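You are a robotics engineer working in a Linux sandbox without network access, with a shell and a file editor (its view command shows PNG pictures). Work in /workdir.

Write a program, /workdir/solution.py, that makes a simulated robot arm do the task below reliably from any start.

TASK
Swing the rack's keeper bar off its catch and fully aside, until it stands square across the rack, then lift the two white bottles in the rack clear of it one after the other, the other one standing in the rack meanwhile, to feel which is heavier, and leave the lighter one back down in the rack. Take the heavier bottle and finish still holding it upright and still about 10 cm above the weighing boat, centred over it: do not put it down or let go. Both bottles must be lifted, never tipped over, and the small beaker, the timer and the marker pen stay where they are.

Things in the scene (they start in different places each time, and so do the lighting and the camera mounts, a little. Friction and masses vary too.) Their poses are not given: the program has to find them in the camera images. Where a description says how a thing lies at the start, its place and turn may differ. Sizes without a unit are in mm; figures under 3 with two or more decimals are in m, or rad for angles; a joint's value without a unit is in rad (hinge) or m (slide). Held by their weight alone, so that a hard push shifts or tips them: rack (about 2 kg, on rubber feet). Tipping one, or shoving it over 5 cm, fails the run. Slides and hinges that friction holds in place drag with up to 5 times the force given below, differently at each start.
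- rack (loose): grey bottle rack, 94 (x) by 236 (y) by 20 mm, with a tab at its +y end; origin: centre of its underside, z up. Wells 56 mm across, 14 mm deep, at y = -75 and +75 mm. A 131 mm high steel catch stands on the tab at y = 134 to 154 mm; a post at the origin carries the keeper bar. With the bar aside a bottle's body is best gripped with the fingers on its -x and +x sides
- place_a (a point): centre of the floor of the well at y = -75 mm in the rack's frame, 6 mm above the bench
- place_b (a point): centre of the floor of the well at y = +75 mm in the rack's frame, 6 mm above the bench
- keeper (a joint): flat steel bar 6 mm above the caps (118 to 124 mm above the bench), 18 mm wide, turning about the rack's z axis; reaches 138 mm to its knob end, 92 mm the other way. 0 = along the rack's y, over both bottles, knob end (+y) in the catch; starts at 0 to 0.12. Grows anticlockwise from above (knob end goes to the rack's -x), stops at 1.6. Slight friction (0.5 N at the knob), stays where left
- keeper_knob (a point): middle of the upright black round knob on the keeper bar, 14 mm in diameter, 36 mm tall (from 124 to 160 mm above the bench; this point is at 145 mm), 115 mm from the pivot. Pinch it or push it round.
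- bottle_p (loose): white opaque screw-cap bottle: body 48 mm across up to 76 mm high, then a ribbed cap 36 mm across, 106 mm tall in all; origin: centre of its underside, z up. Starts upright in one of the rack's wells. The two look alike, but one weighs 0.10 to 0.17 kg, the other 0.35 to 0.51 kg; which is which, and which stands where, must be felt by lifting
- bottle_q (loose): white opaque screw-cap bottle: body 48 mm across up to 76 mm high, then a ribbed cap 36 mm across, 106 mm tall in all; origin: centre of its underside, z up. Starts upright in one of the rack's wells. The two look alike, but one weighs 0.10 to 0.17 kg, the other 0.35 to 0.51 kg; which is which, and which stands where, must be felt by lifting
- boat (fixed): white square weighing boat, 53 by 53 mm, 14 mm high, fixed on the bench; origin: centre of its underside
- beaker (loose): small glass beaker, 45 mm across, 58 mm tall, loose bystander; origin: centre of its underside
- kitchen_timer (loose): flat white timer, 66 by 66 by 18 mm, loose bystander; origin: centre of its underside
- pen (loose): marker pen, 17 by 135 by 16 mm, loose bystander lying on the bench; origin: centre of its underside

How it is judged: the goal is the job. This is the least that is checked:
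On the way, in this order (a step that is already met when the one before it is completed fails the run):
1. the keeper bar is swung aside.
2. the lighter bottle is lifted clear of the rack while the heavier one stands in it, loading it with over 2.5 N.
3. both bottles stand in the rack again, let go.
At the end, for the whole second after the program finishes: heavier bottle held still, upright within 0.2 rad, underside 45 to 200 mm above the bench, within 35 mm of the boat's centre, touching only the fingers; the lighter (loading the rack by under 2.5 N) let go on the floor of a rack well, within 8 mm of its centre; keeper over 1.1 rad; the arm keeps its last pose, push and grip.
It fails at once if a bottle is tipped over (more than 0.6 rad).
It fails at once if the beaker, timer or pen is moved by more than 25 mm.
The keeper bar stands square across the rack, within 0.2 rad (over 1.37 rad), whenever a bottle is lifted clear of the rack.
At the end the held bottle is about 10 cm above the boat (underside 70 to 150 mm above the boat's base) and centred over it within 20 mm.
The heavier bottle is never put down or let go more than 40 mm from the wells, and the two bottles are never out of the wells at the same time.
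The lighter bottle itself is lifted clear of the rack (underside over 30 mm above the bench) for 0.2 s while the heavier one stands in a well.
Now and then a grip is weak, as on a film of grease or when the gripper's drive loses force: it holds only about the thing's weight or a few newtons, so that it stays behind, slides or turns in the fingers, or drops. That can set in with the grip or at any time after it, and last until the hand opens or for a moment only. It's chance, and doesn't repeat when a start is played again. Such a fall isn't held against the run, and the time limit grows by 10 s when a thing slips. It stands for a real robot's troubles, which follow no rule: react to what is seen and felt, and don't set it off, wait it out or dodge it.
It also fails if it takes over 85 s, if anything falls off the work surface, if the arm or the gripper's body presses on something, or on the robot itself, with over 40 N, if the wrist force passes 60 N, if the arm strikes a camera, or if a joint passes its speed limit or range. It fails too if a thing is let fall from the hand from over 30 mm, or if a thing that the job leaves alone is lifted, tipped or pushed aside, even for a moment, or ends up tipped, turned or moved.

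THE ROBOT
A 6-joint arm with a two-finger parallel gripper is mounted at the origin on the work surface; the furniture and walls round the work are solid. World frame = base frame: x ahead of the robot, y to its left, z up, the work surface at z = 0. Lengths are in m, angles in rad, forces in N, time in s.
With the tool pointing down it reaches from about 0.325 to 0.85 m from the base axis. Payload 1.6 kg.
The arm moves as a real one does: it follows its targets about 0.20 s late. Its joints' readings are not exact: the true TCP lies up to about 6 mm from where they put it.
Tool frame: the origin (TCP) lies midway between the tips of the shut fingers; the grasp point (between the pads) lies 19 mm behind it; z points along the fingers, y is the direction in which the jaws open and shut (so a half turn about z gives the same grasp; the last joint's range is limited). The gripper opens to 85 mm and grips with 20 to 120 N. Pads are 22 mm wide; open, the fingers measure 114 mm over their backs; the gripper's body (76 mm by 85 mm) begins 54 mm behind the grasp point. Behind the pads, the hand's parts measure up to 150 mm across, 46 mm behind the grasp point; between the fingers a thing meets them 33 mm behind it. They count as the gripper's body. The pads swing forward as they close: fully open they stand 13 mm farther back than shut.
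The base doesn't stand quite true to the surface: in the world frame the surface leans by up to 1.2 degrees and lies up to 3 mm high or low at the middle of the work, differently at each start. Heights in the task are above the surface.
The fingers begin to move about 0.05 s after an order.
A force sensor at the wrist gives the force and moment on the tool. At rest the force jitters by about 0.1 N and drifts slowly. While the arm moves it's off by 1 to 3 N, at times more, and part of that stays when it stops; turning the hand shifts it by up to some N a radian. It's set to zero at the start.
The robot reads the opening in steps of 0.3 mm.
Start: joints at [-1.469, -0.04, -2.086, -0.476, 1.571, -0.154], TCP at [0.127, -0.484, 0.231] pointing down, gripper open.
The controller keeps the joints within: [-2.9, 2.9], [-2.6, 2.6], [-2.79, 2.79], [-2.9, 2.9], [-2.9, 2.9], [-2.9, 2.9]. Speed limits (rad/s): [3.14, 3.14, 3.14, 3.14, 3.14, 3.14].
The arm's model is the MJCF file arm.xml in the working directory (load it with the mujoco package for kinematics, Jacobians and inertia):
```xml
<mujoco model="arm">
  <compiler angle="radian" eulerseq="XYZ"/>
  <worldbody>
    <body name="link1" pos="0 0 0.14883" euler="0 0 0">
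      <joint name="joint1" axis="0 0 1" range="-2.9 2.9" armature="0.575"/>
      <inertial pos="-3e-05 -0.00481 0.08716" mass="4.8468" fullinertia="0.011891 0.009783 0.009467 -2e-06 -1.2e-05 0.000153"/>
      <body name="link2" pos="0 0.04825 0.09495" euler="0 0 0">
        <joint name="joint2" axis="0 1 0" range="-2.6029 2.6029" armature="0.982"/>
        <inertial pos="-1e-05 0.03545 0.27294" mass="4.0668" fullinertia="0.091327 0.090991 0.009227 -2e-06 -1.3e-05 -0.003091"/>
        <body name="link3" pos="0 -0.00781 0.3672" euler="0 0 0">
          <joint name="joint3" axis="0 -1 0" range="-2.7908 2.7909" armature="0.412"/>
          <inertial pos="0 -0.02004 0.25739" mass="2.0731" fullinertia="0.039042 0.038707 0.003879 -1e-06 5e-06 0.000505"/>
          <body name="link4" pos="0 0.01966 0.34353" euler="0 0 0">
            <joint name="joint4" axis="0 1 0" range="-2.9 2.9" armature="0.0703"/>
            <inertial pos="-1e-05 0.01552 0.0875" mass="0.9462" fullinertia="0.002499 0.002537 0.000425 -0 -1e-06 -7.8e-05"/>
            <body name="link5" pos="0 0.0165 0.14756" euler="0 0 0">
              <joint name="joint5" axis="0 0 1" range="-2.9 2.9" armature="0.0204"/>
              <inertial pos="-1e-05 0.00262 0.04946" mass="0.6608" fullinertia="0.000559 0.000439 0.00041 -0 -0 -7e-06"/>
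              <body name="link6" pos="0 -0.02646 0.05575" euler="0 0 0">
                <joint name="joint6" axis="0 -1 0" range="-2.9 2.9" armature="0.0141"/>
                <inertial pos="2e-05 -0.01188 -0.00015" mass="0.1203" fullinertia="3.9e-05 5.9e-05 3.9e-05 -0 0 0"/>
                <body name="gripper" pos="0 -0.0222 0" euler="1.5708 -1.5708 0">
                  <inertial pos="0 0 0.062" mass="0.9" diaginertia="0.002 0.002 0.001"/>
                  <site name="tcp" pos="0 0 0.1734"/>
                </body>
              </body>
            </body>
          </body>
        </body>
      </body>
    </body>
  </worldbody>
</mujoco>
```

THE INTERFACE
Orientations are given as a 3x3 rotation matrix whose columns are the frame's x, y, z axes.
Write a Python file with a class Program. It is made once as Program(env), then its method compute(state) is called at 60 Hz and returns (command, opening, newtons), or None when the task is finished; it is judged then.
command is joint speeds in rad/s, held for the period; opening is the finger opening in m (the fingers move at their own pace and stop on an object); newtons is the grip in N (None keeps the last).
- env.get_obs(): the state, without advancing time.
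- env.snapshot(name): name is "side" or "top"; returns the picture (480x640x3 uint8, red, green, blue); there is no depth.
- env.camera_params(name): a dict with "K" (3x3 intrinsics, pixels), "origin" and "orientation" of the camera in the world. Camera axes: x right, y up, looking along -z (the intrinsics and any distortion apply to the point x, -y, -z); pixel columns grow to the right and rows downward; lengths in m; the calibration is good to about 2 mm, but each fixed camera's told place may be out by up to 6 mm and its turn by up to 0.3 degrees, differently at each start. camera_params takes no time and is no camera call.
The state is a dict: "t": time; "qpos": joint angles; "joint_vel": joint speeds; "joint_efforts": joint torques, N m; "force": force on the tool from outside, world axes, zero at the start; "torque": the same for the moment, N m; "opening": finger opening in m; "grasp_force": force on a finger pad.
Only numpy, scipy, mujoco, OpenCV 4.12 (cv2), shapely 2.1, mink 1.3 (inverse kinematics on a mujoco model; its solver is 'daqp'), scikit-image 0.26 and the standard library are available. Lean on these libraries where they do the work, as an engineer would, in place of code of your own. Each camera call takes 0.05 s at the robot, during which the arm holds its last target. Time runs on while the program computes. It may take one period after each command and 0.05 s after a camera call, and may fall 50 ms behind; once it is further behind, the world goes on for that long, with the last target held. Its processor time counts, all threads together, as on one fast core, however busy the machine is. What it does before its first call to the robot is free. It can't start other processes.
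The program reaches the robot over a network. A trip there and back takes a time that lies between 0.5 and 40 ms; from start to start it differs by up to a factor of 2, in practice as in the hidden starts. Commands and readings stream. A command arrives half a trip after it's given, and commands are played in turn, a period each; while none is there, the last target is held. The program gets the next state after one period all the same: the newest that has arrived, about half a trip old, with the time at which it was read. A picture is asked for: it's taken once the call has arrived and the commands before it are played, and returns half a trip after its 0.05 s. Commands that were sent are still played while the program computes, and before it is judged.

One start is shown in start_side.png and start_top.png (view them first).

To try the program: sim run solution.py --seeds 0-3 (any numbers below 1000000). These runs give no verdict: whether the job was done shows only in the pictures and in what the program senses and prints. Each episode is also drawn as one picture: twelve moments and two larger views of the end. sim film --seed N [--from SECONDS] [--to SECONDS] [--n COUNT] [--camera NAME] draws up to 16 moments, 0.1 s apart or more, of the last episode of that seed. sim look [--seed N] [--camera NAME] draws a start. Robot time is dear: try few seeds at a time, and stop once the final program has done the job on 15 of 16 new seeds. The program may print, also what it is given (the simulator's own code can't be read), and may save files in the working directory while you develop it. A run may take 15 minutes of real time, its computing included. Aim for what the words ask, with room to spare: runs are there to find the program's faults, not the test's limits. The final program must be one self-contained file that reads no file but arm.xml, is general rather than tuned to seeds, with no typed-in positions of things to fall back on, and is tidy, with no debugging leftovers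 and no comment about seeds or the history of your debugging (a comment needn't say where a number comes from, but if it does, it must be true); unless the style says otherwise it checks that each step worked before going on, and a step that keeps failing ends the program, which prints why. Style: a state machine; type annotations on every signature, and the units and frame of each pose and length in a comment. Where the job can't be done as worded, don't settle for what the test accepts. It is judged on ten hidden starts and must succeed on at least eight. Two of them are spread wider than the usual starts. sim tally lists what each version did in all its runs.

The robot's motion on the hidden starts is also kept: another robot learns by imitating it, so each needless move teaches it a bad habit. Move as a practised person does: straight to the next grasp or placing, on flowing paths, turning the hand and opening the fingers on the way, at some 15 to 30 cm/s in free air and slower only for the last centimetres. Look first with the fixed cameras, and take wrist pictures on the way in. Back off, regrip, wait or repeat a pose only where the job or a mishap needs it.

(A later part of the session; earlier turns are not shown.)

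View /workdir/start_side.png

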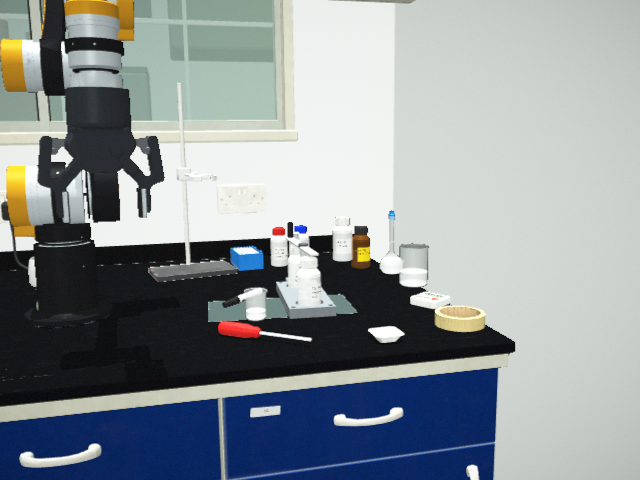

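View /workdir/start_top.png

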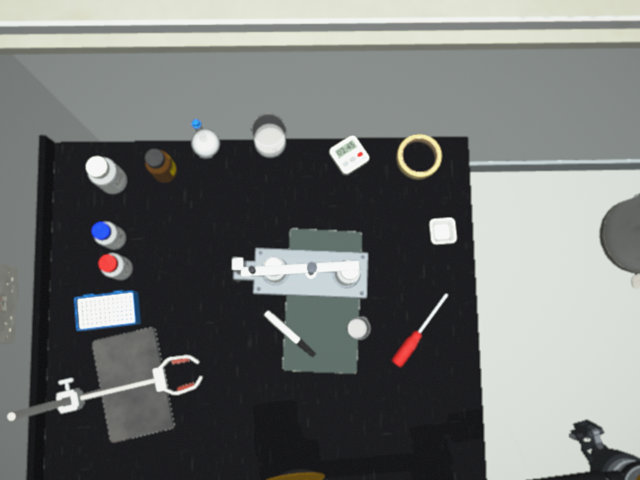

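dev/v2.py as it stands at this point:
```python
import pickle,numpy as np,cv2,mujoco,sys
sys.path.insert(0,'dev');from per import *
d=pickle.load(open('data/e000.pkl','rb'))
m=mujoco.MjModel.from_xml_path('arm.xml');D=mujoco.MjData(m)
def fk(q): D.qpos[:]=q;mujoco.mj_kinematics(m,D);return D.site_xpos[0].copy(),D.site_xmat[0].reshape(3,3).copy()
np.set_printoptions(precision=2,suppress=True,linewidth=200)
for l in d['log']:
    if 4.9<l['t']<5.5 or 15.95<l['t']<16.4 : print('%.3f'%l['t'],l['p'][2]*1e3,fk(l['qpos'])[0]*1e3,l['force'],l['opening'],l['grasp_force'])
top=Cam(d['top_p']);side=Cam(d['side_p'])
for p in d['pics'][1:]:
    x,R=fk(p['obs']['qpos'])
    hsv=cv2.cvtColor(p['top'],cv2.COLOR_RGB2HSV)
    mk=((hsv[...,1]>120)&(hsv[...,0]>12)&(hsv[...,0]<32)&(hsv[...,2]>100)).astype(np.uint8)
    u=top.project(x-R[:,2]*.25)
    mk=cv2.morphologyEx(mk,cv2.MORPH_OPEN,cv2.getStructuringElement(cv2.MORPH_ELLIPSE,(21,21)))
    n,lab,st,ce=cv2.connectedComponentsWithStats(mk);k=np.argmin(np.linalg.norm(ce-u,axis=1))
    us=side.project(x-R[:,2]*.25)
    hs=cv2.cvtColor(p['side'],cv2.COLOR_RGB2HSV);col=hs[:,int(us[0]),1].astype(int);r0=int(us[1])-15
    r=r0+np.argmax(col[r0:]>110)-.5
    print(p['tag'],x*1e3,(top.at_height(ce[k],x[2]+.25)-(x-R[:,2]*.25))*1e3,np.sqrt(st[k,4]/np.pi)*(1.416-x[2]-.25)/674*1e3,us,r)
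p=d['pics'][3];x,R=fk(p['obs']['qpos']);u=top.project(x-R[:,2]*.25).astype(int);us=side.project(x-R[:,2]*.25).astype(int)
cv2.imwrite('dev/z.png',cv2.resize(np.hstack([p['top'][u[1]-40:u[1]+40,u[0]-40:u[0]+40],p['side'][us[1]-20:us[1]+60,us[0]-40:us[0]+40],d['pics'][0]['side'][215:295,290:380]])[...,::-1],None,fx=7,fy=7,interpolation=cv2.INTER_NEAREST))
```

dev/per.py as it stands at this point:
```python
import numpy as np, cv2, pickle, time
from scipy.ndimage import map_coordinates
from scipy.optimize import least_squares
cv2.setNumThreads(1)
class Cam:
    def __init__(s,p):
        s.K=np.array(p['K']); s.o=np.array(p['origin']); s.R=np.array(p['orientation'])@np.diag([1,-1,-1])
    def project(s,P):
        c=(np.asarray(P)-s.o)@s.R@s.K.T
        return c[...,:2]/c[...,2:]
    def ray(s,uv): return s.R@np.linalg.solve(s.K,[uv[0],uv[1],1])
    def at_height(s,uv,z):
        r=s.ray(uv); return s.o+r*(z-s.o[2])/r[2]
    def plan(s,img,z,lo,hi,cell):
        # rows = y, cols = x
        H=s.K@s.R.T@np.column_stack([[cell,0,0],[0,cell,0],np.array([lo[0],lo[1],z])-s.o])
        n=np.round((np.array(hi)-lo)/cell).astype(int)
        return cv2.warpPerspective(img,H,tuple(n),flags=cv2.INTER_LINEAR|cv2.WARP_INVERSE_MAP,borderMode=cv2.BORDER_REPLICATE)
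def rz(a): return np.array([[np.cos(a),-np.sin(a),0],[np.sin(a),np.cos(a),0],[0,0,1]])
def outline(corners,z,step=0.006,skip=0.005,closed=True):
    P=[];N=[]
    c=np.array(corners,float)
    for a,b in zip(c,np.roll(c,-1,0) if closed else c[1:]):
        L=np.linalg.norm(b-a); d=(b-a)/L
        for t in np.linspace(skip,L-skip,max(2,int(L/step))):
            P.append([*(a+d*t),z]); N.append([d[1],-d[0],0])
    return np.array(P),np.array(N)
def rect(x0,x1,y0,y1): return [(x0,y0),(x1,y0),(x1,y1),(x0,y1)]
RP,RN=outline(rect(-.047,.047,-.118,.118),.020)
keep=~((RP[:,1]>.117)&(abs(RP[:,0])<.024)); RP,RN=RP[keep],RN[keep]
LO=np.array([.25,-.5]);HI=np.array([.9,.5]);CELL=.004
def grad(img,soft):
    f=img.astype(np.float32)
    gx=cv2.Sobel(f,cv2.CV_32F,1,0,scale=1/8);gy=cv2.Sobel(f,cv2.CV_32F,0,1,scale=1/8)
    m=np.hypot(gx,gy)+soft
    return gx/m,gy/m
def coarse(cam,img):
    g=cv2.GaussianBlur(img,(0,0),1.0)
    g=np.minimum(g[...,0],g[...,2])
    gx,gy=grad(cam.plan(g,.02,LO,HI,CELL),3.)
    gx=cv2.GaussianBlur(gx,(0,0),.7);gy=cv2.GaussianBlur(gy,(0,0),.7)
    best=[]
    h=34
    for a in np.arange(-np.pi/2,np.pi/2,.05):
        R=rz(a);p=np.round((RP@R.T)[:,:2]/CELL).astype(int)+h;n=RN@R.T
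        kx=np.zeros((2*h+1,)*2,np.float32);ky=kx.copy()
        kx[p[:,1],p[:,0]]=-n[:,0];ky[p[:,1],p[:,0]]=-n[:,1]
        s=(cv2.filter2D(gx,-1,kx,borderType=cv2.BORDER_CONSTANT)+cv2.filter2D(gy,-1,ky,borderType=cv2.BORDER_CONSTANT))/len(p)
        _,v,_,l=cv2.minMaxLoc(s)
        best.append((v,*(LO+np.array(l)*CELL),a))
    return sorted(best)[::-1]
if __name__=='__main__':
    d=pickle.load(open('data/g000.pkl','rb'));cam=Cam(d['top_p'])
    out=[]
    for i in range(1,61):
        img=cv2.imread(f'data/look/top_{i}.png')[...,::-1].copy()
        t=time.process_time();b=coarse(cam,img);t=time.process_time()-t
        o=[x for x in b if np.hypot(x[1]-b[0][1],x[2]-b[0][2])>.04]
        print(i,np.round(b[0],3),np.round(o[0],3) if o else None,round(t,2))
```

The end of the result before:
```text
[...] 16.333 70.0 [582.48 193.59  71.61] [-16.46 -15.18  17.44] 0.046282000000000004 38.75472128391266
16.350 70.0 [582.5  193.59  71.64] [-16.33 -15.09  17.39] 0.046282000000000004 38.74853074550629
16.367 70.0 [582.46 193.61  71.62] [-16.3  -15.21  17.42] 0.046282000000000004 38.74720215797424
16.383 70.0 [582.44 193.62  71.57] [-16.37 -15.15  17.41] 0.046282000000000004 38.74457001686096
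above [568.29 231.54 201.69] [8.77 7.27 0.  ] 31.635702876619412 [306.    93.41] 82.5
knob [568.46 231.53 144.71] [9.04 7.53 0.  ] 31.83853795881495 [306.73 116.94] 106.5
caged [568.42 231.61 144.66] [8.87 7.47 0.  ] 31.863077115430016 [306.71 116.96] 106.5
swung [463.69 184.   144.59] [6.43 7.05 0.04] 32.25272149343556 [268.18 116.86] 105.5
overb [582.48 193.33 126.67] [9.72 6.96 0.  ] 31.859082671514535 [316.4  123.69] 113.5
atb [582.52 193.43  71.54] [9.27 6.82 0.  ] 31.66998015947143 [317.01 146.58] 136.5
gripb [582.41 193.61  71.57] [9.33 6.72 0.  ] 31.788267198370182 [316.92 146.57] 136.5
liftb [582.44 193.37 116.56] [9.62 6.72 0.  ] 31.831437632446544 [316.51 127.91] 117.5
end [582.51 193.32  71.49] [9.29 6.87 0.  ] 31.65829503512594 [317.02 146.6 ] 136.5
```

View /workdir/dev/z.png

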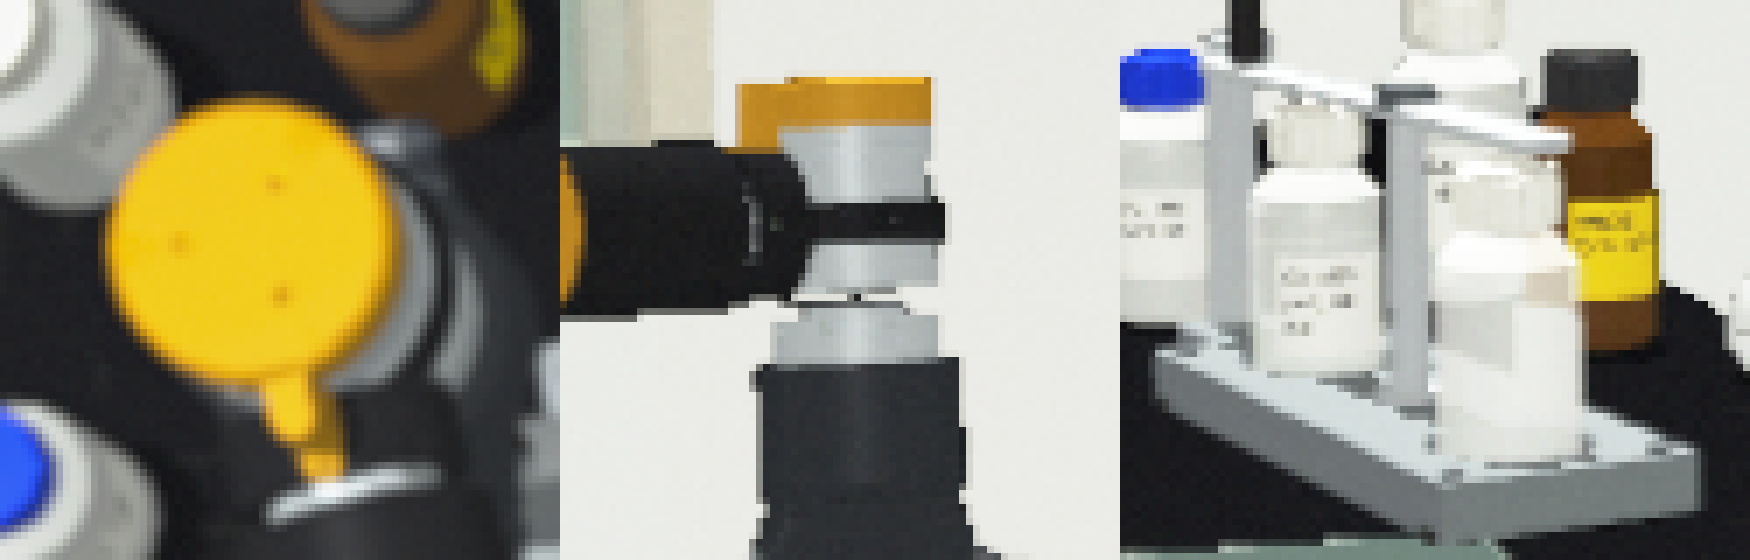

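```bash
cd /workdir; cat > dev/v3.py <<'E'
exec(open('dev/v2.py').read().split("for l in d")[0])
top=Cam(d['top_p']);side=Cam(d['side_p'])
P={p['tag']:p for p in d['pics']}
# plan views in the rack's frame, 0.25 mm/px
o=np.array([.594,.12,0]);R=rz(.179)
out=[]
for tag,z in(('swung',.02),('swung',.131),('start',.124)):
    v,u=np.meshgrid(np.arange(.18,-.14,-.00025),np.arange(.06,-.06,-.00025))
    uv=top.project(o+np.stack([u,v,0*u+z],-1)@R.T).astype(np.float32)
    im=cv2.remap(P[tag]['top'],uv[...,0],uv[...,1],cv2.INTER_CUBIC)
    im[::80,::4]=(255,0,0);im[::4,::80]=(255,0,0);out.append(im)
cv2.imwrite('dev/m.png',np.vstack(out)[...,::-1])
# tips and cap top
for tag in('above','knob','caged'):
  p=P[tag];x,Rr=fk(p['obs']['qpos']);us=side.project(x).astype(int)
  if tag=='above':
    print(side.project(x),side.project(x+[0,0,.01]),side.project(x+[0,-.03,.276]),side.project(x+[0,-.011,.0023]))
    print(p['side'][us[1]-5:us[1]+4,us[0]-14:us[0]+17,1],us[1]-5)
def tri(a,b):
    A=np.column_stack([top.ray(a),-side.ray(b)]);t=np.linalg.lstsq(A,side.o-top.o,rcond=None)[0];return (top.o+t[0]*top.ray(a))*1e3
cv2.imwrite('dev/z.png',cv2.resize(np.hstack([P['start']['top'][320:440,120:240],P['start']['side'][120:240,130:250]])[...,::-1],None,fx=6,fy=6))
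print(tri((217,364),(212,175)))
E
python dev/v3.py
```

View /workdir/dev/m.png

```text
[309.37 194.48] [309.25 190.54] [309.19  81.36] [310.44 193.9 ]
[[235 140  46  48  49  71 160 185 112 214 235 235 235 235 235 234 235 235 235 234 235 136  39  38  40 102 173 147 113 219 236]
 [235 161  66  48  54  77 159 185 117 217 236 235 235 236 235 235 235 235 235 235 236 134  36  39  38  99 171 229 235 235 235]
 [235 235 162 101 101 121 166 184 120 217 236 235 235 236 236 235 235 234 236 235 235 164  61  36  39  93 161 227 235 235 234]
 [235 235 235 192 173 177 180 183 119 217 236 235 235 235 235 235 235 235 235 235 235 236 162 106 105 129 131 221 235 235 235]
 [235 235 236 174 176 190 190 193 144 219 235 235 235 236 235 235 235 235 235 235 235 236 235 235 235 235 235 235 235 235 235]
 [235 235 236 235 235 235 236 235 235 236 235 235 235 235 235 235 236 235 235 235 235 235 236 235 235 235 235 235 235 235 234]
 [235 235 235 235 235 234 236 236 235 236 235 235 235 236 235 235 236 235 236 235 236 235 235 235 235 236 235 236 235 235 235]
 [235 235 236 236 235 235 235 236 235 235 236 236 235 235 236 235 236 235 235 234 235 235 235 234 236 236 235 236 235 235 236]
 [235 236 235 235 235 236 234 235 235 235 235 235 235 234 235 235 235 235 235 235 236 235 235 236 235 236 235 235 236 235 235]] 189
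[307.35 160.11 264.89]
```

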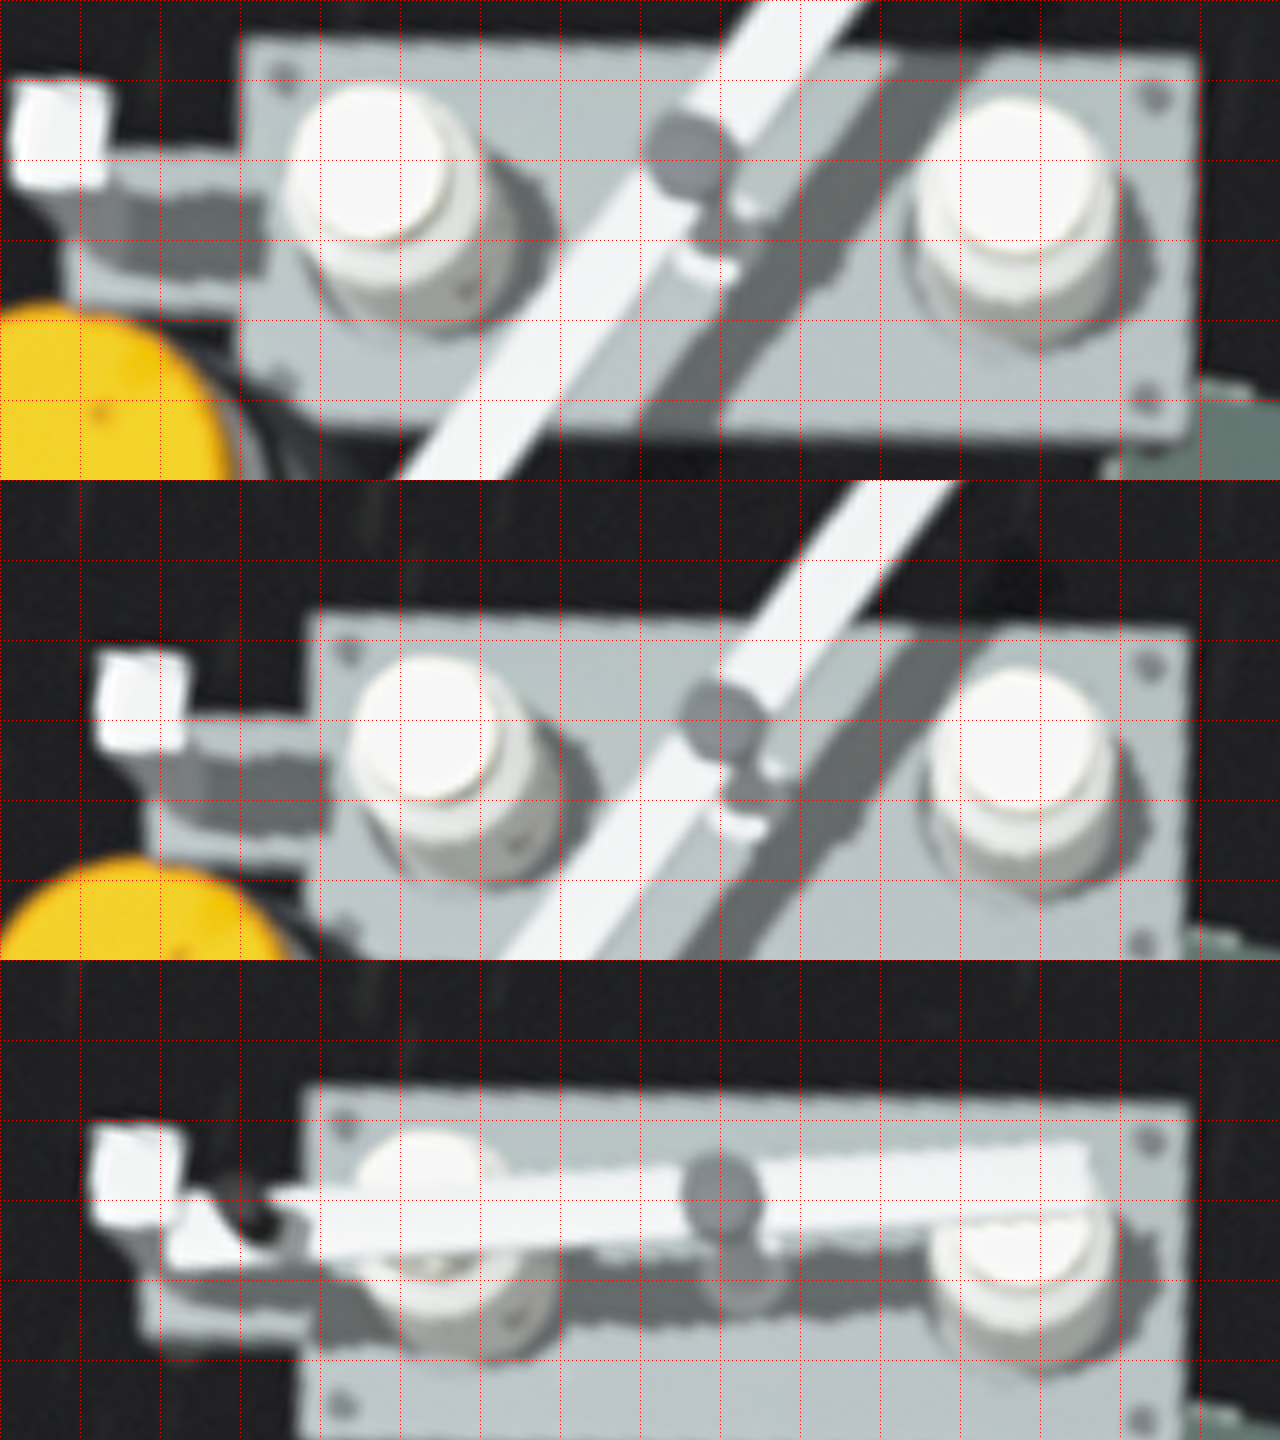

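```bash
cd /workdir; cat > solution.py <<'E'
"""Swing the keeper aside, weigh both bottles by hand, and hold the heavier one over the boat.

Units are m, rad, N and s. "World" is the robot's base frame. "Rack frame" has its origin at the
centre of the rack's underside, z up and +y towards the catch.
"""
from __future__ import annotations

from collections import deque
from dataclasses import dataclass
from enum import Enum, auto
from typing import Any, Callable, Generator, Sequence

import cv2
import mink
import mujoco
import numpy as np
from scipy import ndimage, optimize, signal
from scipy.spatial.transform import Rotation
from shapely import LineString, Point

Array = np.ndarray
Pose = np.ndarray  # TCP in the world: x, y, z (m); yaw, pitch, roll (rad) from pointing down
Leg = tuple[Pose, float]  # a pose to go to, and the speed (m/s) on the way there

PERIOD = 1 / 60  # s

# The things: lengths in m in the rack frame, so heights are above the bench.
RACK_SIZE = (0.094, 0.236)
RACK_TOP = 0.020
WELL_Y = (-0.075, 0.075)
WELL_FLOOR = 0.006
TAB = (-0.020, 0.020, 0.118, 0.163)  # x from, x to, y from, y to
CATCH = (-0.008, 0.016, 0.134, 0.156)
CATCH_TOP = 0.131
BAR = (-0.009, 0.009, -0.092, 0.138)  # at keeper angle 0
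BAR_TOP = 0.124
KNOB_ARM = 0.115
KNOB_RADIUS = 0.007
KNOB_TOP = 0.160
BODY_WIDTH = 0.048
BOTTLE_HEIGHT = 0.106
BOAT_SIZE = (0.053, 0.053)
BOAT_TOP = 0.014

# The orange cap on the wrist, a disc on the tool's axis (m).
MARK_BEHIND_TCP = 0.272
MARK_RADIUS = 0.031
MARK_DEPTH = 0.017

# Where things are looked for: x and y in the world (m), the reach of the arm in front of it.
SEARCH_CENTRE = np.array([0.57, 0.0])
SEARCH_RADIUS = 0.50

# Heights of the TCP above the bench (m).
KNOB_HEIGHT = 0.142
OVER_KNOB = 0.178
OVER_BAR = 0.148
GRIP_HEIGHT = 0.065

# Heights of a held bottle (m): its rise for weighing, and its underside above the bench at the end.
WEIGHING_RISE = 0.042
FINAL_HEIGHT = 0.108

# Finger openings (m) and grip (N).
AROUND_KNOB = 0.050
CAGING_KNOB = 0.021
AROUND_BOTTLE = 0.074
GRIP_FORCE = 25.0

# Speeds of the TCP (m/s), of the hand's turning (rad/s), and the time to round a corner (s).
FAST = 0.28
STEADY = 0.16
GENTLE = 0.08
LANDING = 0.03
CREEP = 0.008
TURN_RATE = 1.5
ROUNDING = 0.5

KEEPER_GOAL = 1.55  # rad: square across the rack, just short of the stop
KEEPER_ENOUGH = 1.47  # rad
BUMP_FORCE = 8.0  # N: more than the force sensor is off by in motion
MAX_TRIES = 4


class Failure(Exception):
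    """The job cannot go on; the message says why."""


# ---------------------------------------------------------------------------------------- vision

def turn(angle: float) -> Array:
    """Matrix of a rotation by angle (rad) about z."""
    c, s = np.cos(angle), np.sin(angle)
    return np.array([[c, -s, 0.0], [s, c, 0.0], [0.0, 0.0, 1.0]])


@dataclass
class Outline:
    """Points (m) on a thing's edges and the outward unit normal at each, in one frame."""
    points: Array
    normals: Array

    @staticmethod
    def box(bounds: Sequence[float], height: float) -> Outline:
        """A level rectangle; bounds are x from, x to, y from, y to (m)."""
        x0, x1, y0, y1 = bounds
        corners = np.array([[x0, y0, height], [x1, y0, height], [x1, y1, height], [x0, y1, height]])
        points, normals = [], []
        for a, b in zip(corners, np.roll(corners, -1, axis=0)):
            length = np.linalg.norm(b - a)
            along = np.linspace(0.1, 0.9, max(3, int(length / 0.005)))
            points.append(a + np.outer(along, b - a))
            normals.append(np.tile(np.cross(b - a, [0, 0, 1]) / length, (len(along), 1)))
        return Outline(np.vstack(points), np.vstack(normals))

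    @staticmethod
    def circle(radius: float) -> Outline:
        """A level circle (radius in m) about the origin."""
        angles = np.linspace(0, 2 * np.pi, 48, endpoint=False)
        normals = np.column_stack([np.cos(angles), np.sin(angles), np.zeros_like(angles)])
        return Outline(radius * normals, normals)

    def placed(self, origin: Array, yaw: float = 0.0) -> Outline:
        """The outline turned by yaw (rad) and then moved to origin (m)."""
        rotation = turn(yaw).T
        return Outline(self.points @ rotation + origin, self.normals @ rotation)

    def part(self, chosen: Array) -> Outline:
        return Outline(self.points[chosen], self.normals[chosen])

    def __add__(self, other: Outline) -> Outline:
        return Outline(np.vstack([self.points, other.points]), np.vstack([self.normals, other.normals]))


def centred(size: Sequence[float]) -> tuple[float, float, float, float]:
    """Bounds (m) of a rectangle of this size about the origin."""
    return -size[0] / 2, size[0] / 2, -size[1] / 2, size[1] / 2


class View:
    """One channel of a picture, with the camera's pose in the world."""

    def __init__(self, channel: Array, params: dict[str, Any]) -> None:
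        self.image = channel.astype(np.float32)
        self.origin = np.array(params["origin"], float)  # world, m
        self.to_pixels = np.array(params["K"]) @ np.diag([1, -1, -1]) @ np.array(params["orientation"]).T

    @staticmethod
    def whiteness(picture: Array, params: dict[str, Any]) -> View:
        return View(np.minimum(picture[..., 0], picture[..., 2]), params)

    @staticmethod
    def orangeness(picture: Array, params: dict[str, Any]) -> View:
        return View(cv2.subtract(picture[..., 0], picture[..., 2]), params)

    def sample(self, points: Array) -> Array:
        """The picture's values at world points (m)."""
        u, v, w = self.to_pixels @ (points - self.origin).T
        return ndimage.map_coordinates(self.image, [v / w, u / w], order=1, mode="nearest")

    def contrast(self, outline: Outline) -> Array:
        """How much brighter it is inside than outside (-1 to 1) along an outline in the world."""
        step = 0.002 * outline.normals  # m, about a pixel
        inside, outside = np.split(self.sample(np.vstack([outline.points - step, outline.points + step])), 2)
        return (inside - outside) / (np.abs(inside - outside) + 40.0)

    def plan(self, corner: Array, yaw: float, cell: float, cells: int) -> Array:
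        """The level plane through corner (world, m) as a square grid of cells (m) turned by yaw."""
        axes = cell * turn(yaw)[:, :2]
        homography = self.to_pixels @ np.column_stack([axes, corner - self.origin])
        return cv2.warpPerspective(self.image, homography, (cells, cells),
                                   flags=cv2.INTER_LINEAR | cv2.WARP_INVERSE_MAP, borderMode=cv2.BORDER_REPLICATE)

    def slide_to_height(self, point: Array, height: float) -> Array:
        """The world point (m) at this height on the line of sight through point."""
        ray = point - self.origin
        return self.origin + ray * (height - self.origin[2]) / ray[2]


def best_fit(score: Callable[[Array], float], spans: Sequence[float], steps: int) -> tuple[Array, float]:
    """The offsets, each within about its span, that score highest, and that score."""
    def cost(share: Array) -> float:
        return -score(np.atleast_1d(share) * spans)

    start = np.atleast_1d(optimize.brute(cost, [(-1, 1)] * len(spans), Ns=steps, finish=None))
    simplex = np.vstack([start, start + np.eye(len(spans)) / steps])
    fit = optimize.minimize(cost, start, method="Nelder-Mead",
                            options={"initial_simplex": simplex, "xatol": 0.01, "fatol": 1e-3})
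    return fit.x * spans, -fit.fun


def find_rectangle(top: View, size: Sequence[float], height: float, cell: float,
                   yaws: Array) -> tuple[Array, float, float]:
    """The likeliest bright level rectangle (size and height in m) in front of the robot.

    Returns the point below its centre (world, m), its yaw (rad) and its contrast.
    """
    cells = int(2 * SEARCH_RADIUS / cell)
    half_x, half_y = (round(side / 2 / cell) for side in size)
    best = (-np.inf, np.zeros(3), 0.0)
    for yaw in yaws:
        corner = np.append(SEARCH_CENTRE, height) - turn(yaw) @ [SEARCH_RADIUS, SEARCH_RADIUS, 0]
        plan = top.plan(corner, yaw, cell, cells)
        dx, dy = cv2.Sobel(plan, -1, 1, 0), cv2.Sobel(plan, -1, 0, 1)
        norm = cv2.magnitude(dx, dy) + 80.0
        dx, dy = cv2.blur(dx / norm, (1, 2 * half_y - 3)), cv2.blur(dy / norm, (2 * half_x - 3, 1))
        sides = [dx[half_y:-half_y, :-2 * half_x], -dx[half_y:-half_y, 2 * half_x:],
                 dy[:-2 * half_y, half_x:-half_x], -dy[2 * half_y:, half_x:-half_x]]
        weakest = cv2.min(cv2.min(sides[0], sides[1]), cv2.min(sides[2], sides[3]))
        _, score, _, (column, row) = cv2.minMaxLoc(sum(sides) + weakest)
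        if score > best[0]:
            best = (score, corner + turn(yaw) @ [(column + half_x) * cell, (row + half_y) * cell, -height], yaw)
    _, centre, yaw = best
    outline = Outline.box(centred(size), height)
    offset, contrast = best_fit(
        lambda d: top.contrast(outline.placed(centre + [d[0], d[1], 0], yaw + d[2])).mean(),
        [cell, cell, yaws[1] - yaws[0]], 3)
    return centre + [offset[0], offset[1], 0], yaw + offset[2], contrast


@dataclass
class Rack:
    origin: Array  # world, m
    yaw: float  # world, rad

    def point(self, x: float, y: float, z: float) -> Array:
        """A point of the rack frame (m) in the world."""
        return self.origin + turn(self.yaw) @ [x, y, z]

    def on_bar(self, keeper: float, along: float, z: float) -> Array:
        """The world point (m) that far along the bar from its pivot, at height z above the bench."""
        return self.point(-along * np.sin(keeper), along * np.cos(keeper), z)


def find_keeper(top: View, rack: Rack, low: float, high: float) -> tuple[float, float]:
    """The keeper's angle (rad) between low and high, and the contrast of the bar's outline."""
    bar = Outline.box(BAR, BAR_TOP)
    bar = bar.part(np.abs(bar.points[:, 1]) > 0.02)
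    middle = (low + high) / 2
    offset, contrast = best_fit(lambda d: top.contrast(bar.placed(rack.origin, rack.yaw + middle + d[0])).mean(),
                                [(high - low) / 2], int((high - low) / 0.02))
    return middle + offset[0], contrast


def find_rack(top: View) -> Rack:
    """The rack by its outline; the tab and the catch tell its ends apart."""
    origin, yaw, contrast = find_rectangle(top, RACK_SIZE, RACK_TOP, 0.005, np.arange(0, np.pi, 0.07))
    if contrast < 0.3:
        raise Failure("the rack is not to be seen")
    end = Outline.box(TAB, RACK_TOP) + Outline.box(CATCH, CATCH_TOP)
    racks = [Rack(origin, yaw), Rack(origin, yaw - np.pi)]
    return max(racks, key=lambda r: top.contrast(end.placed(origin, r.yaw)).mean() + find_keeper(top, r, 0, 0.14)[1])


def find_boat(top: View) -> Array:
    """The centre of the boat's underside (world, m)."""
    origin, _, contrast = find_rectangle(top, BOAT_SIZE, BOAT_TOP, 0.0024, np.arange(0, np.pi / 2, 0.16))
    if contrast < 0.45:
        raise Failure("the weighing boat is not to be seen")
    return origin


def mark_shift(top: View, mark: Array) -> Array:
    """How far (world, m, level) the top camera sees the wrist cap from mark, where the joints put it."""
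    rim = Outline.circle(MARK_RADIUS).placed(mark)
    rim.points[rim.normals @ (top.origin - mark) > 0, 2] -= MARK_DEPTH  # the near side shows its lower edge
    shift, contrast = best_fit(lambda d: top.contrast(rim.placed(np.append(d, 0))).mean(), [0.018, 0.018], 11)
    if contrast < 0.35:
        raise Failure("the top camera does not show the wrist")
    return np.append(shift, 0)


def mark_rise(side: View, mark: Array) -> float:
    """How far (m) the side camera sees the wrist cap above mark (world, m), where the joints put it."""
    rim = Outline.circle(MARK_RADIUS).placed(mark)
    sight = side.origin - mark
    rim = rim.part(rim.normals @ sight > 0.8 * np.linalg.norm(sight))
    rim.normals[:] = [0, 0, 1]
    rise, contrast = best_fit(lambda d: side.contrast(rim.placed(np.array([0, 0, d[0]]))).mean(), [0.02], 21)
    if contrast < 0.35:
        raise Failure("the side camera does not show the wrist")
    return rise[0]


def rack_rise(side: View, rack: Rack) -> float:
    """How far (m) the side camera sees the rack's base above where it is taken to be."""
    upper = Outline.box(centred(RACK_SIZE), RACK_TOP).placed(rack.origin, rack.yaw)
    lower = Outline.box(centred(RACK_SIZE), 0.0).placed(rack.origin, rack.yaw)
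    edges = upper + lower.part(np.sum(lower.normals * (side.origin - lower.points), axis=1) > 0)
    sight = (rack.origin - side.origin) / np.linalg.norm(rack.origin - side.origin)
    edges.normals = np.cross(np.cross(edges.normals, [0, 0, 1]), sight)
    edges.normals /= np.linalg.norm(edges.normals, axis=1, keepdims=True)
    across = np.cross(sight, [0, 0, 1])
    shift, _ = best_fit(lambda d: np.abs(side.contrast(edges.placed(d[0] * across + [0, 0, d[1]]))).mean(),
                        [0.015, 0.018], 13)
    return shift[1]


# ---------------------------------------------------------------------------------------- motion

POINTING_DOWN = Rotation.from_matrix([[0, 1, 0], [1, 0, 0], [0, 0, -1]])  # jaws along world x


def hand_pose(position: Array, yaw: float) -> Pose:
    """The hand pointing down at position (world, m), its jaws along the direction yaw (rad)."""
    return np.array([*position, yaw, 0.0, 0.0])


def raised(pose: Pose, rise: float) -> Pose:
    """The pose moved up by rise (m)."""
    return pose + [0, 0, rise, 0, 0, 0]


def flowing_path(start: Pose, legs: Sequence[Leg], rounding: float) -> Array:
    """One pose per period along the legs, with start, corners and end rounded over rounding (s)."""
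    poses = np.array([start] + [pose for pose, _ in legs])
    moves = np.diff(poses, axis=0)
    durations = np.maximum(np.linalg.norm(moves[:, :3], axis=1) / [speed for _, speed in legs],
                           np.abs(moves[:, 3]) / TURN_RATE)
    times = np.append(0, np.cumsum(durations))
    ticks = np.arange(-rounding / 2, times[-1] + rounding / 2 + PERIOD, PERIOD)
    straight = np.column_stack([np.interp(ticks, times, column) for column in poses.T])
    window = signal.windows.hann(int(rounding / PERIOD) | 1)
    return ndimage.convolve1d(straight, window / window.sum(), axis=0, mode="nearest")


class Arm:
    """Kinematics, and the target that the joint speeds sent so far add up to."""

    def __init__(self) -> None:
        model = mujoco.MjModel.from_xml_path("arm.xml")
        self.target = mink.Configuration(model)
        self.probe = mink.Configuration(model)
        self.task = mink.FrameTask("tcp", "site", position_cost=1.0, orientation_cost=1.0)
        self.limits = [mink.ConfigurationLimit(model),
                       mink.VelocityLimit(model, {model.joint(i).name: 2.6 for i in range(model.njnt)})]
        self.pose = np.zeros(6)  # the target as a Pose

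    def start_at(self, joints: Array) -> None:
        self.target.update(joints)
        tool = self.tool(joints)
        angles = (Rotation.from_matrix(tool[:3, :3]) * POINTING_DOWN.inv()).as_euler("ZYX")
        self.pose = np.append(tool[:3, 3], angles)

    def tool(self, joints: Array) -> Array:
        """The tool frame in the world (4 x 4, m) at these joint angles."""
        self.probe.update(joints)
        return self.probe.get_transform_frame_to_world("tcp", "site").as_matrix()

    def last_joint(self, pose: Pose) -> float:
        """Roughly the last joint's angle (rad) at a pose that points down."""
        swing = np.arctan2(pose[1], pose[0]) - np.arctan2(self.pose[1], self.pose[0])
        return self.target.q[5] + swing - (pose[3] - self.pose[3])

    def speeds_to(self, pose: Pose) -> Array:
        """Joint speeds (rad/s) that take the target to pose in one period."""
        rotation = Rotation.from_euler("ZYX", pose[3:]) * POINTING_DOWN
        self.task.set_target(mink.SE3.from_rotation_and_translation(
            mink.SO3.from_matrix(rotation.as_matrix()), pose[:3]))
        speeds = mink.solve_ik(self.target, [self.task], PERIOD, "daqp", damping=1e-8, limits=self.limits)
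        self.target.integrate_inplace(speeds, PERIOD)
        self.pose = pose
        return speeds


# --------------------------------------------------------------------------------- state machine

class State(Enum):
    LOOK = auto()
    REACH_KNOB = auto()
    ALIGN = auto()
    SWING = auto()
    REACH_BOTTLE = auto()
    GRIP = auto()
    WEIGH = auto()
    PUT_BACK = auto()
    PRESENT = auto()
    DONE = auto()


Motion = Generator[Pose, None, bool]  # yields a pose per period; returns whether it ran to its end
Step = Generator[Pose, None, State]  # yields a pose per period; returns the next state


class Program:
    def __init__(self, env: Any) -> None:
        cv2.setNumThreads(1)
        self.env = env
        self.arm = Arm()
        self.steps: dict[State, Callable[[], Step]] = {
            State.LOOK: self.look, State.REACH_KNOB: self.reach_knob, State.ALIGN: self.align,
            State.SWING: self.swing, State.REACH_BOTTLE: self.reach_bottle, State.GRIP: self.grip,
            State.WEIGH: self.weigh, State.PUT_BACK: self.put_back, State.PRESENT: self.present}
        self.state = State.LOOK
        self.step = self.look()
        self.sensed: dict[str, Any] = {}
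        self.forces: deque[Array] = deque(maxlen=30)  # the latest wrist forces, world axes, N
        self.opening = 0.085  # m
        self.tries: dict[str, int] = {}
        self.cameras = {name: dict(env.camera_params(name)) for name in ("top", "side")}
        self.rack = Rack(np.zeros(3), 0.0)
        self.boat = np.zeros(3)  # world, m
        self.keeper = 0.0  # rad
        self.jaw_yaw = 0.0  # world, rad: the jaws along the rack's x
        self.sag = np.zeros(3)  # world, m: the TCP as read at rest, less its target
        self.well = 0  # the well being worked at, an index into WELL_Y
        self.weights: dict[int, float] = {}  # N, by well
        self.empty_force = np.zeros(3)  # world axes, N: the reading with nothing in the hand
        self.seat = np.zeros(6)  # the Pose in which the held bottle stands in its well

    def compute(self, state: dict[str, Any]) -> tuple[Array, float, float] | None:
        self.sensed = state
        self.forces.append(np.array(state["force"]))
        while self.state is not State.DONE:
            try:
                return self.arm.speeds_to(next(self.step)), self.opening, GRIP_FORCE
            except StopIteration as finished:
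                self.state = finished.value
                if self.state is not State.DONE:
                    self.step = self.steps[self.state]()
            except Failure as failure:
                print(f"Stopped in {self.state.name}: {failure}")
                self.state = State.DONE
        return None

    # Sensing and moving, shared by the states.

    def force(self, samples: int) -> Array:
        """The mean of the latest wrist forces (world axes, N)."""
        return np.mean(list(self.forces)[-samples:], axis=0)

    def position(self) -> Array:
        """Where the TCP is now (world, m), comparable with its targets."""
        return self.arm.tool(self.sensed["qpos"])[:3, 3] - self.sag

    def top_view(self) -> View:
        return View.whiteness(self.env.snapshot("top"), self.cameras["top"])

    def holds_body(self) -> bool:
        """Whether the fingers press on something as wide as a bottle's body."""
        return abs(self.sensed["opening"] - BODY_WIDTH) < 0.005 and self.sensed["grasp_force"] > GRIP_FORCE / 2

    def retry(self, trouble: str) -> None:
        """Report a trouble, and give up if it keeps coming back."""
        self.tries[trouble] = self.tries.get(trouble, 0) + 1
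        print(f"{self.sensed['t']:.1f} s: {trouble}")
        if self.tries[trouble] >= MAX_TRIES:
            raise Failure(f"{trouble}, {MAX_TRIES} times")

    def move(self, legs: Sequence[Leg], stop: Callable[[], bool] | None = None, rounding: float = ROUNDING) -> Motion:
        for pose in flowing_path(self.arm.pose, legs, rounding):
            if stop and stop():
                return False
            yield pose
        return True

    def wait(self, seconds: float, stop: Callable[[], bool] | None = None) -> Motion:
        for _ in range(round(seconds / PERIOD)):
            if stop and stop():
                return False
            yield self.arm.pose
        return True

    def arrived(self) -> bool:
        """Whether the arm has caught up with its target and all but stopped."""
        return np.abs(self.sensed["joint_vel"]).max() < 0.012

    def knob_pose(self, keeper: float, height: float) -> Pose:
        """The jaws astride the knob at this keeper angle (rad), the TCP at height (m) above the bench."""
        return hand_pose(self.rack.on_bar(keeper, KNOB_ARM, height), self.jaw_yaw + keeper)

    def well_pose(self, well: int, height: float) -> Pose:
        """The jaws across a well, the TCP at height (m) above the bench."""
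        return hand_pose(self.rack.point(0, WELL_Y[well], height), self.jaw_yaw)

    # The states.

    def look(self) -> Step:
        """Find the rack, the keeper and the boat, and choose the way round to hold the hand."""
        top = self.top_view()
        self.rack = find_rack(top)
        self.keeper, _ = find_keeper(top, self.rack, 0.0, 0.2)
        self.boat = find_boat(top)
        self.arm.start_at(self.env.get_obs()["qpos"])
        yaws = self.rack.yaw + np.pi * np.arange(-2, 3)
        for self.jaw_yaw in sorted(yaws, key=lambda yaw: abs(yaw - self.arm.pose[3])):
            poses = [self.knob_pose(0, 0), self.knob_pose(KEEPER_GOAL, 0), self.well_pose(0, 0), self.well_pose(1, 0)]
            if all(abs(self.arm.last_joint(pose)) < 2.7 for pose in poses):
                break
        self.well = max((0, 1), key=lambda well: np.linalg.norm(self.well_pose(well, 0)[:3] - self.boat))
        yield self.arm.pose
        return State.REACH_KNOB

    def reach_knob(self) -> Step:
        self.opening = AROUND_KNOB
        yield from self.move([(self.knob_pose(self.keeper, OVER_KNOB + 0.012), FAST),
                              (self.knob_pose(self.keeper, KNOB_HEIGHT), 0.11)])
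        yield from self.wait(0.5, self.arrived)
        return State.ALIGN

    def align(self) -> Step:
        """Cancel the errors of cameras and joints by seeing the wrist and the rack in the same pictures."""
        top, side = self.env.snapshot("top"), self.env.snapshot("side")
        tool = self.arm.tool(self.env.get_obs()["qpos"])
        self.sag = tool[:3, 3] - self.arm.pose[:3]
        mark = tool[:3, 3] - MARK_BEHIND_TCP * tool[:3, 2] - self.sag
        shift = mark_shift(View.orangeness(top, self.cameras["top"]), mark)
        self.cameras["top"]["origin"] = self.cameras["top"]["origin"] - shift
        self.rack.origin -= shift
        self.boat -= shift
        rise = mark_rise(View.orangeness(side, self.cameras["side"]), mark)
        self.cameras["side"]["origin"] = self.cameras["side"]["origin"] - [0, 0, rise]
        bench = rack_rise(View.whiteness(side, self.cameras["side"]), self.rack)
        view = View.whiteness(top, self.cameras["top"])
        self.rack.origin = view.slide_to_height(self.rack.origin, bench)
        self.boat = view.slide_to_height(self.boat, bench)
        yield self.arm.pose
        return State.SWING

    def swing(self) -> Step:
        """Walk the knob round between loosely closed fingers, which cannot drag the rack along."""
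        play = (CAGING_KNOB / 2 - KNOB_RADIUS) / KNOB_ARM  # rad by which the knob trails the hand
        angles = np.linspace(min(self.keeper + 0.2, KEEPER_GOAL), KEEPER_GOAL + play, 20)
        legs = [(self.knob_pose(angle, KNOB_HEIGHT), STEADY if angle < KEEPER_GOAL - 0.1 else GENTLE)
                for angle in angles]
        for tick, pose in enumerate(flowing_path(self.arm.pose, legs, ROUNDING)):
            if tick * PERIOD > ROUNDING:
                self.opening = CAGING_KNOB
            yield pose
        yield from self.wait(0.4, self.arrived)
        self.keeper, contrast = find_keeper(self.top_view(), self.rack, 0.0, 1.66)
        if self.keeper < KEEPER_ENOUGH:
            raise Failure("the keeper is not square across the rack")
        return State.REACH_BOTTLE

    def reach_bottle(self) -> Step:
        self.opening = AROUND_BOTTLE
        here = self.arm.pose
        clear = self.rack.origin[2] + (OVER_KNOB if here[2] > self.rack.origin[2] + 0.12 else OVER_BAR)
        yield from self.move([(raised(here, clear - here[2]), 0.2),
                              (self.well_pose(self.well, OVER_BAR), 0.22),
                              (self.well_pose(self.well, GRIP_HEIGHT + 0.015), STEADY),
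                              (self.well_pose(self.well, GRIP_HEIGHT), GENTLE)])
        return State.GRIP

    def grip(self) -> Step:
        yield from self.wait(0.1)
        self.opening = 0.0
        yield from self.wait(0.15)
        self.empty_force = self.force(6)
        if (yield from self.wait(1.0, self.holds_body)):
            raise Failure("no bottle between the fingers")
        yield from self.wait(0.1)
        self.seat = self.arm.pose
        return State.WEIGH

    def weigh(self) -> Step:
        yield from self.move([(raised(self.seat, WEIGHING_RISE), 0.12)])
        yield from self.wait(0.6)
        if not self.holds_body():
            self.retry("the bottle slipped")
            return State.PUT_BACK
        known = len(self.weights) == 2
        self.weights[self.well] = self.empty_force[2] - self.force(18)[2]
        print(f"The bottle in well {'ab'[self.well]} weighs {self.weights[self.well]:.2f} N")
        if len(self.weights) == 2 and self.well == max(self.weights, key=self.weights.get):
            return State.PRESENT
        return State.PUT_BACK

    def put_back(self) -> Step:
        hanging = self.force(12)[2]

        def touched() -> bool:
            return self.force(2)[2] > hanging + 3.0

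        yield from self.move([(raised(self.seat, 0.012), 0.1), (raised(self.seat, -0.0005), LANDING)], touched)
        yield from self.wait(0.2, touched)
        self.opening = AROUND_BOTTLE
        yield from self.wait(0.15)
        if self.well in self.weights:
            self.well = 1 - self.well
        return State.REACH_BOTTLE

    def present(self) -> Step:
        hang = GRIP_HEIGHT - WELL_FLOOR
        goal = hand_pose(self.boat + [0, 0, FINAL_HEIGHT + hang], self.jaw_yaw)
        over = self.well_pose(self.well, KNOB_TOP + 0.02 + hang)
        yield from self.move([(over, 0.2), (raised(goal, over[2] - goal[2]), 0.22), (goal, STEADY)])
        yield from self.wait(0.6)
        return State.DONE
E
cat > dev/tp.py <<'E'
import sys;sys.path.insert(0,'/workdir')
from solution import *
import pickle,time
cv2.setNumThreads(1)
d=pickle.load(open('data/g000.pkl','rb'));out=[]
import solution
rng=range(int(sys.argv[1]),int(sys.argv[2]))
for i in rng:
    img=cv2.imread(f'data/look/top_{i}.png')[...,::-1].copy();v=View.whiteness(img,d['top_p'])
    t=time.process_time();r=find_rack(v);t1=time.process_time();k=find_keeper(v,r,0,.2);b=find_boat(v);t2=time.process_time()
    rc=v.contrast(Outline.box(centred(RACK_SIZE),RACK_TOP).placed(r.origin,r.yaw)).mean()
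    end = Outline.box(TAB, RACK_TOP) + Outline.box(CATCH, CATCH_TOP)
    e=[v.contrast(end.placed(r.origin,y)).mean()+find_keeper(v,Rack(r.origin,y),0,.14)[1] for y in(r.yaw,r.yaw+np.pi)]
    bb=find_rectangle(v, BOAT_SIZE, BOAT_TOP, 0.0024, np.arange(0, np.pi / 2, 0.16))
    print(i,r.origin[:2].round(3),'%.2f c%.2f'%(r.yaw,rc),np.round(e,2),np.round(k,2),b[:2].round(3),'%.2f  t %.2f %.2f'%(bb[2],t1-t,t2-t1))
    for o in(Outline.box(centred(RACK_SIZE),RACK_TOP).placed(r.origin,r.yaw),Outline.box(BAR,BAR_TOP).placed(r.origin,r.yaw+k[0]),Outline.box(centred(BOAT_SIZE),BOAT_TOP).placed(b,bb[1])):
        u=v.to_pixels@(o.points-v.origin).T
        for p in (u[:2]/u[2]).T: img[int(round(p[1])),int(round(p[0]))]=(255,0,0)
    out.append(img[100:340,150:490,::-1])
while len(out)%6: out.append(out[0]*0)
cv2.imwrite('dev/m.png',np.vstack([np.hstack(out[i:i+6]) for i in range(0,len(out),6)]))
E
python dev/tp.py 1 61
```

```text
1 [0.597 0.035] 0.27 c0.64 [0.54 0.07] [0.14 0.23] [ 0.66  -0.161] 0.75  t 0.30 0.44
2 [0.558 0.048] -0.17 c0.60 [0.64 0.25] [0.02 0.38] [ 0.617 -0.15 ] 0.77  t 0.24 0.18
3 [0.495 0.058] -0.01 c0.70 [ 0.61 -0.01] [0.09 0.23] [ 0.634 -0.158] 0.76  t 0.22 0.18
4 [0.591 0.014] -0.22 c0.66 [0.76 0.17] [0.02 0.35] [ 0.545 -0.257] 0.76  t 0.21 0.29
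5 [0.56  0.181] -0.14 c0.70 [0.72 0.1 ] [-0.    0.41] [ 0.534 -0.143] 0.77  t 0.22 0.18
6 [0.614 0.164] -0.10 c0.67 [0.73 0.15] [0.06 0.35] [ 0.706 -0.101] 0.76  t 0.22 0.16
7 [0.581 0.027] -0.11 c0.64 [0.63 0.21] [0.07 0.32] [ 0.48 -0.26] 0.68  t 0.20 0.19
8 [0.561 0.194] 0.61 c0.73 [0.58 0.1 ] [0.06 0.32] [ 0.627 -0.278] 0.78  t 0.21 0.18
9 [ 0.534 -0.077] -0.30 c0.72 [0.51 0.02] [0.   0.16] [ 0.556 -0.275] 0.78  t 0.20 0.19
10 [ 0.561 -0.028] -0.65 c0.65 [0.55 0.12] [0.07 0.29] [ 0.675 -0.105] 0.77  t 0.20 0.16
11 [0.454 0.107] -0.47 c0.55 [0.77 0.18] [-0.01  0.31] [ 0.593 -0.328] 0.76  t 0.21 0.18
12 [0.635 0.019] -0.10 c0.67 [0.7  0.26] [0.02 0.48] [ 0.427 -0.194] 0.79  t 0.22 0.18
13 [0.644 0.001] -0.13 c0.62 [0.55 0.15] [0.03 0.33] [ 0.526 -0.314] 0.74  t 0.21 0.17
14 [0.551 0.112] 0.12 c0.61 [0.69 0.11] [-0.01  0.31] [ 0.652 -0.177] 0.75  t 0.22 0.20
15 [0.562 0.025] -0.63 c0.66 [0.78 0.12] [0.09 0.3 ] [ 0.611 -0.293] 0.74  t 0.22 0.20
16 [0.498 0.1  ] 0.13 c0.69 [0.65 0.2 ] [0.07 0.35] [ 0.623 -0.31 ] 0.78  t 0.20 0.20
17 [0.573 0.055] -0.03 c0.60 [0.71 0.26] [0.11 0.33] [ 0.679 -0.191] 0.74  t 0.21 0.16
18 [0.544 0.117] 0.07 c0.67 [0.67 0.16] [0.06 0.33] [ 0.519 -0.276] 0.78  t 0.21 0.18
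19 [0.622 0.119] -0.04 c0.63 [0.75 0.2 ] [0.07 0.43] [ 0.647 -0.199] 0.78  t 0.21 0.20
20 [0.625 0.13 ] 0.32 c0.54 [0.61 0.16] [0.03 0.33] [ 0.423 -0.188] 0.76  t 0.20 0.16
21 [0.556 0.025] -0.69 c0.62 [0.55 0.13] [-0.    0.24] [ 0.523 -0.234] 0.78  t 0.21 0.19
22 [0.607 0.008] -0.27 c0.70 [0.68 0.2 ] [0.07 0.41] [ 0.435 -0.235] 0.79  t 0.20 0.18
23 [0.603 0.044] -0.68 c0.58 [0.8  0.32] [0.09 0.45] [ 0.55 -0.16] 0.77  t 0.22 0.18
24 [ 0.636 -0.029] -0.35 c0.68 [0.62 0.06] [0.06 0.22] [ 0.444 -0.286] 0.73  t 0.22 0.16
25 [ 0.473 -0.042] -0.20 c0.55 [0.7  0.22] [0.05 0.34] [ 0.627 -0.175] 0.77  t 0.21 0.17
26 [0.508 0.069] 0.20 c0.66 [0.73 0.2 ] [0.03 0.37] [ 0.621 -0.287] 0.77  t 0.21 0.18
27 [0.606 0.012] -0.18 c0.67 [0.51 0.18] [-0.    0.35] [ 0.54  -0.304] 0.79  t 0.22 0.16
28 [0.657 0.055] -0.08 c0.66 [0.86 0.28] [0.11 0.39] [ 0.534 -0.154] 0.76  t 0.23 0.21
29 [0.581 0.004] 0.08 c0.67 [0.81 0.24] [0.03 0.42] [ 0.477 -0.216] 0.78  t 0.22 0.20
30 [ 0.515 -0.036] -0.40 c0.60 [0.72 0.2 ] [0.03 0.41] [ 0.659 -0.309] 0.78  t 0.24 0.26
31 [ 0.553 -0.003] -0.13 c0.73 [0.61 0.17] [0.07 0.32] [ 0.483 -0.278] 0.78  t 0.25 0.21
32 [0.605 0.1  ] 0.28 c0.70 [0.67 0.18] [0.04 0.37] [ 0.59  -0.266] 0.78  t 0.25 0.21
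33 [0.615 0.114] 0.18 c0.64 [0.84 0.2 ] [0.09 0.4 ] [ 0.573 -0.274] 0.77  t 0.22 0.20
34 [0.533 0.129] -0.11 c0.65 [0.62 0.1 ] [0.02 0.32] [ 0.524 -0.088] 0.72  t 0.20 0.16
35 [0.618 0.147] 0.40 c0.63 [0.73 0.22] [0.01 0.37] [ 0.538 -0.176] 0.76  t 0.21 0.27
36 [ 0.472 -0.039] -0.42 c0.65 [0.62 0.08] [0.07 0.23] [ 0.616 -0.158] 0.76  t 0.21 0.19
37 [0.534 0.045] 0.13 c0.68 [0.65 0.23] [0.01 0.34] [ 0.55  -0.201] 0.78  t 0.22 0.21
38 [0.572 0.121] 0.03 c0.64 [0.71 0.2 ] [0.02 0.33] [ 0.531 -0.316] 0.74  t 0.21 0.18
39 [0.618 0.124] 0.25 c0.67 [0.73 0.15] [0.05 0.37] [ 0.597 -0.234] 0.77  t 0.22 0.19
40 [0.535 0.011] -0.60 c0.65 [0.77 0.12] [0.02 0.31] [ 0.433 -0.327] 0.72  t 0.22 0.20
41 [0.497 0.122] 0.17 c0.64 [0.82 0.18] [0.   0.39] [ 0.57  -0.125] 0.76  t 0.22 0.16
42 [ 0.51  -0.021] -0.06 c0.65 [0.62 0.1 ] [0.05 0.22] [ 0.653 -0.153] 0.76  t 0.21 0.20
43 [ 0.515 -0.031] 0.19 c0.69 [0.69 0.11] [0.05 0.28] [ 0.49  -0.252] 0.78  t 0.24 0.22
44 [0.496 0.142] 0.70 c0.67 [0.84 0.26] [0.1  0.44] [ 0.622 -0.31 ] 0.76  t 0.27 0.22
45 [0.569 0.01 ] -0.19 c0.57 [0.55 0.22] [-0.02  0.24] [ 0.477 -0.298] 0.77  t 0.24 0.19
46 [0.551 0.012] 0.09 c0.70 [0.8  0.23] [0.09 0.4 ] [ 0.434 -0.231] 0.76  t 0.26 0.21
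47 [ 0.54  -0.023] -0.80 c0.65 [0.75 0.2 ] [0.09 0.32] [ 0.628 -0.218] 0.74  t 0.29 0.30
48 [ 0.544 -0.02 ] 0.07 c0.64 [0.75 0.21] [0.03 0.37] [ 0.552 -0.301] 0.78  t 0.35 0.20
49 [0.644 0.071] 0.35 c0.64 [0.71 0.17] [0.03 0.36] [ 0.582 -0.175] 0.77  t 0.25 0.39
50 [0.492 0.031] 0.29 c0.60 [0.75 0.4 ] [0.07 0.39] [ 0.438 -0.268] 0.73  t 0.31 0.23
51 [0.592 0.006] -0.62 c0.68 [0.79 0.13] [0.03 0.33] [ 0.605 -0.163] 0.76  t 0.26 0.33
52 [0.564 0.128] -0.20 c0.57 [0.83 0.3 ] [0.03 0.46] [ 0.474 -0.257] 0.78  t 0.25 0.20
53 [0.556 0.118] 0.46 c0.66 [0.67 0.15] [0.03 0.34] [ 0.575 -0.279] 0.76  t 0.29 0.21
54 [ 0.467 -0.021] -0.09 c0.64 [0.72 0.19] [0.   0.38] [ 0.617 -0.26 ] 0.77  t 0.30 0.26
55 [0.635 0.082] -0.04 c0.67 [0.7  0.16] [0.08 0.26] [ 0.621 -0.181] 0.77  t 0.25 0.19
56 [0.505 0.035] 0.45 c0.58 [0.7  0.35] [0.11 0.38] [ 0.454 -0.184] 0.78  t 0.29 0.26
57 [0.615 0.076] -0.30 c0.68 [0.77 0.03] [0.06 0.24] [ 0.515 -0.191] 0.77  t 0.26 0.24
58 [0.577 0.174] -0.38 c0.60 [0.66 0.17] [0.05 0.34] [ 0.553 -0.224] 0.77  t 0.27 0.22
59 [0.5   0.134] 0.30 c0.71 [0.63 0.2 ] [0.12 0.32] [ 0.572 -0.202] 0.78  t 0.23 0.17
60 [0.506 0.038] 0.08 c0.60 [0.73 0.25] [0.08 0.31] [ 0.595 -0.344] 0.74  t 0.24 0.19
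```

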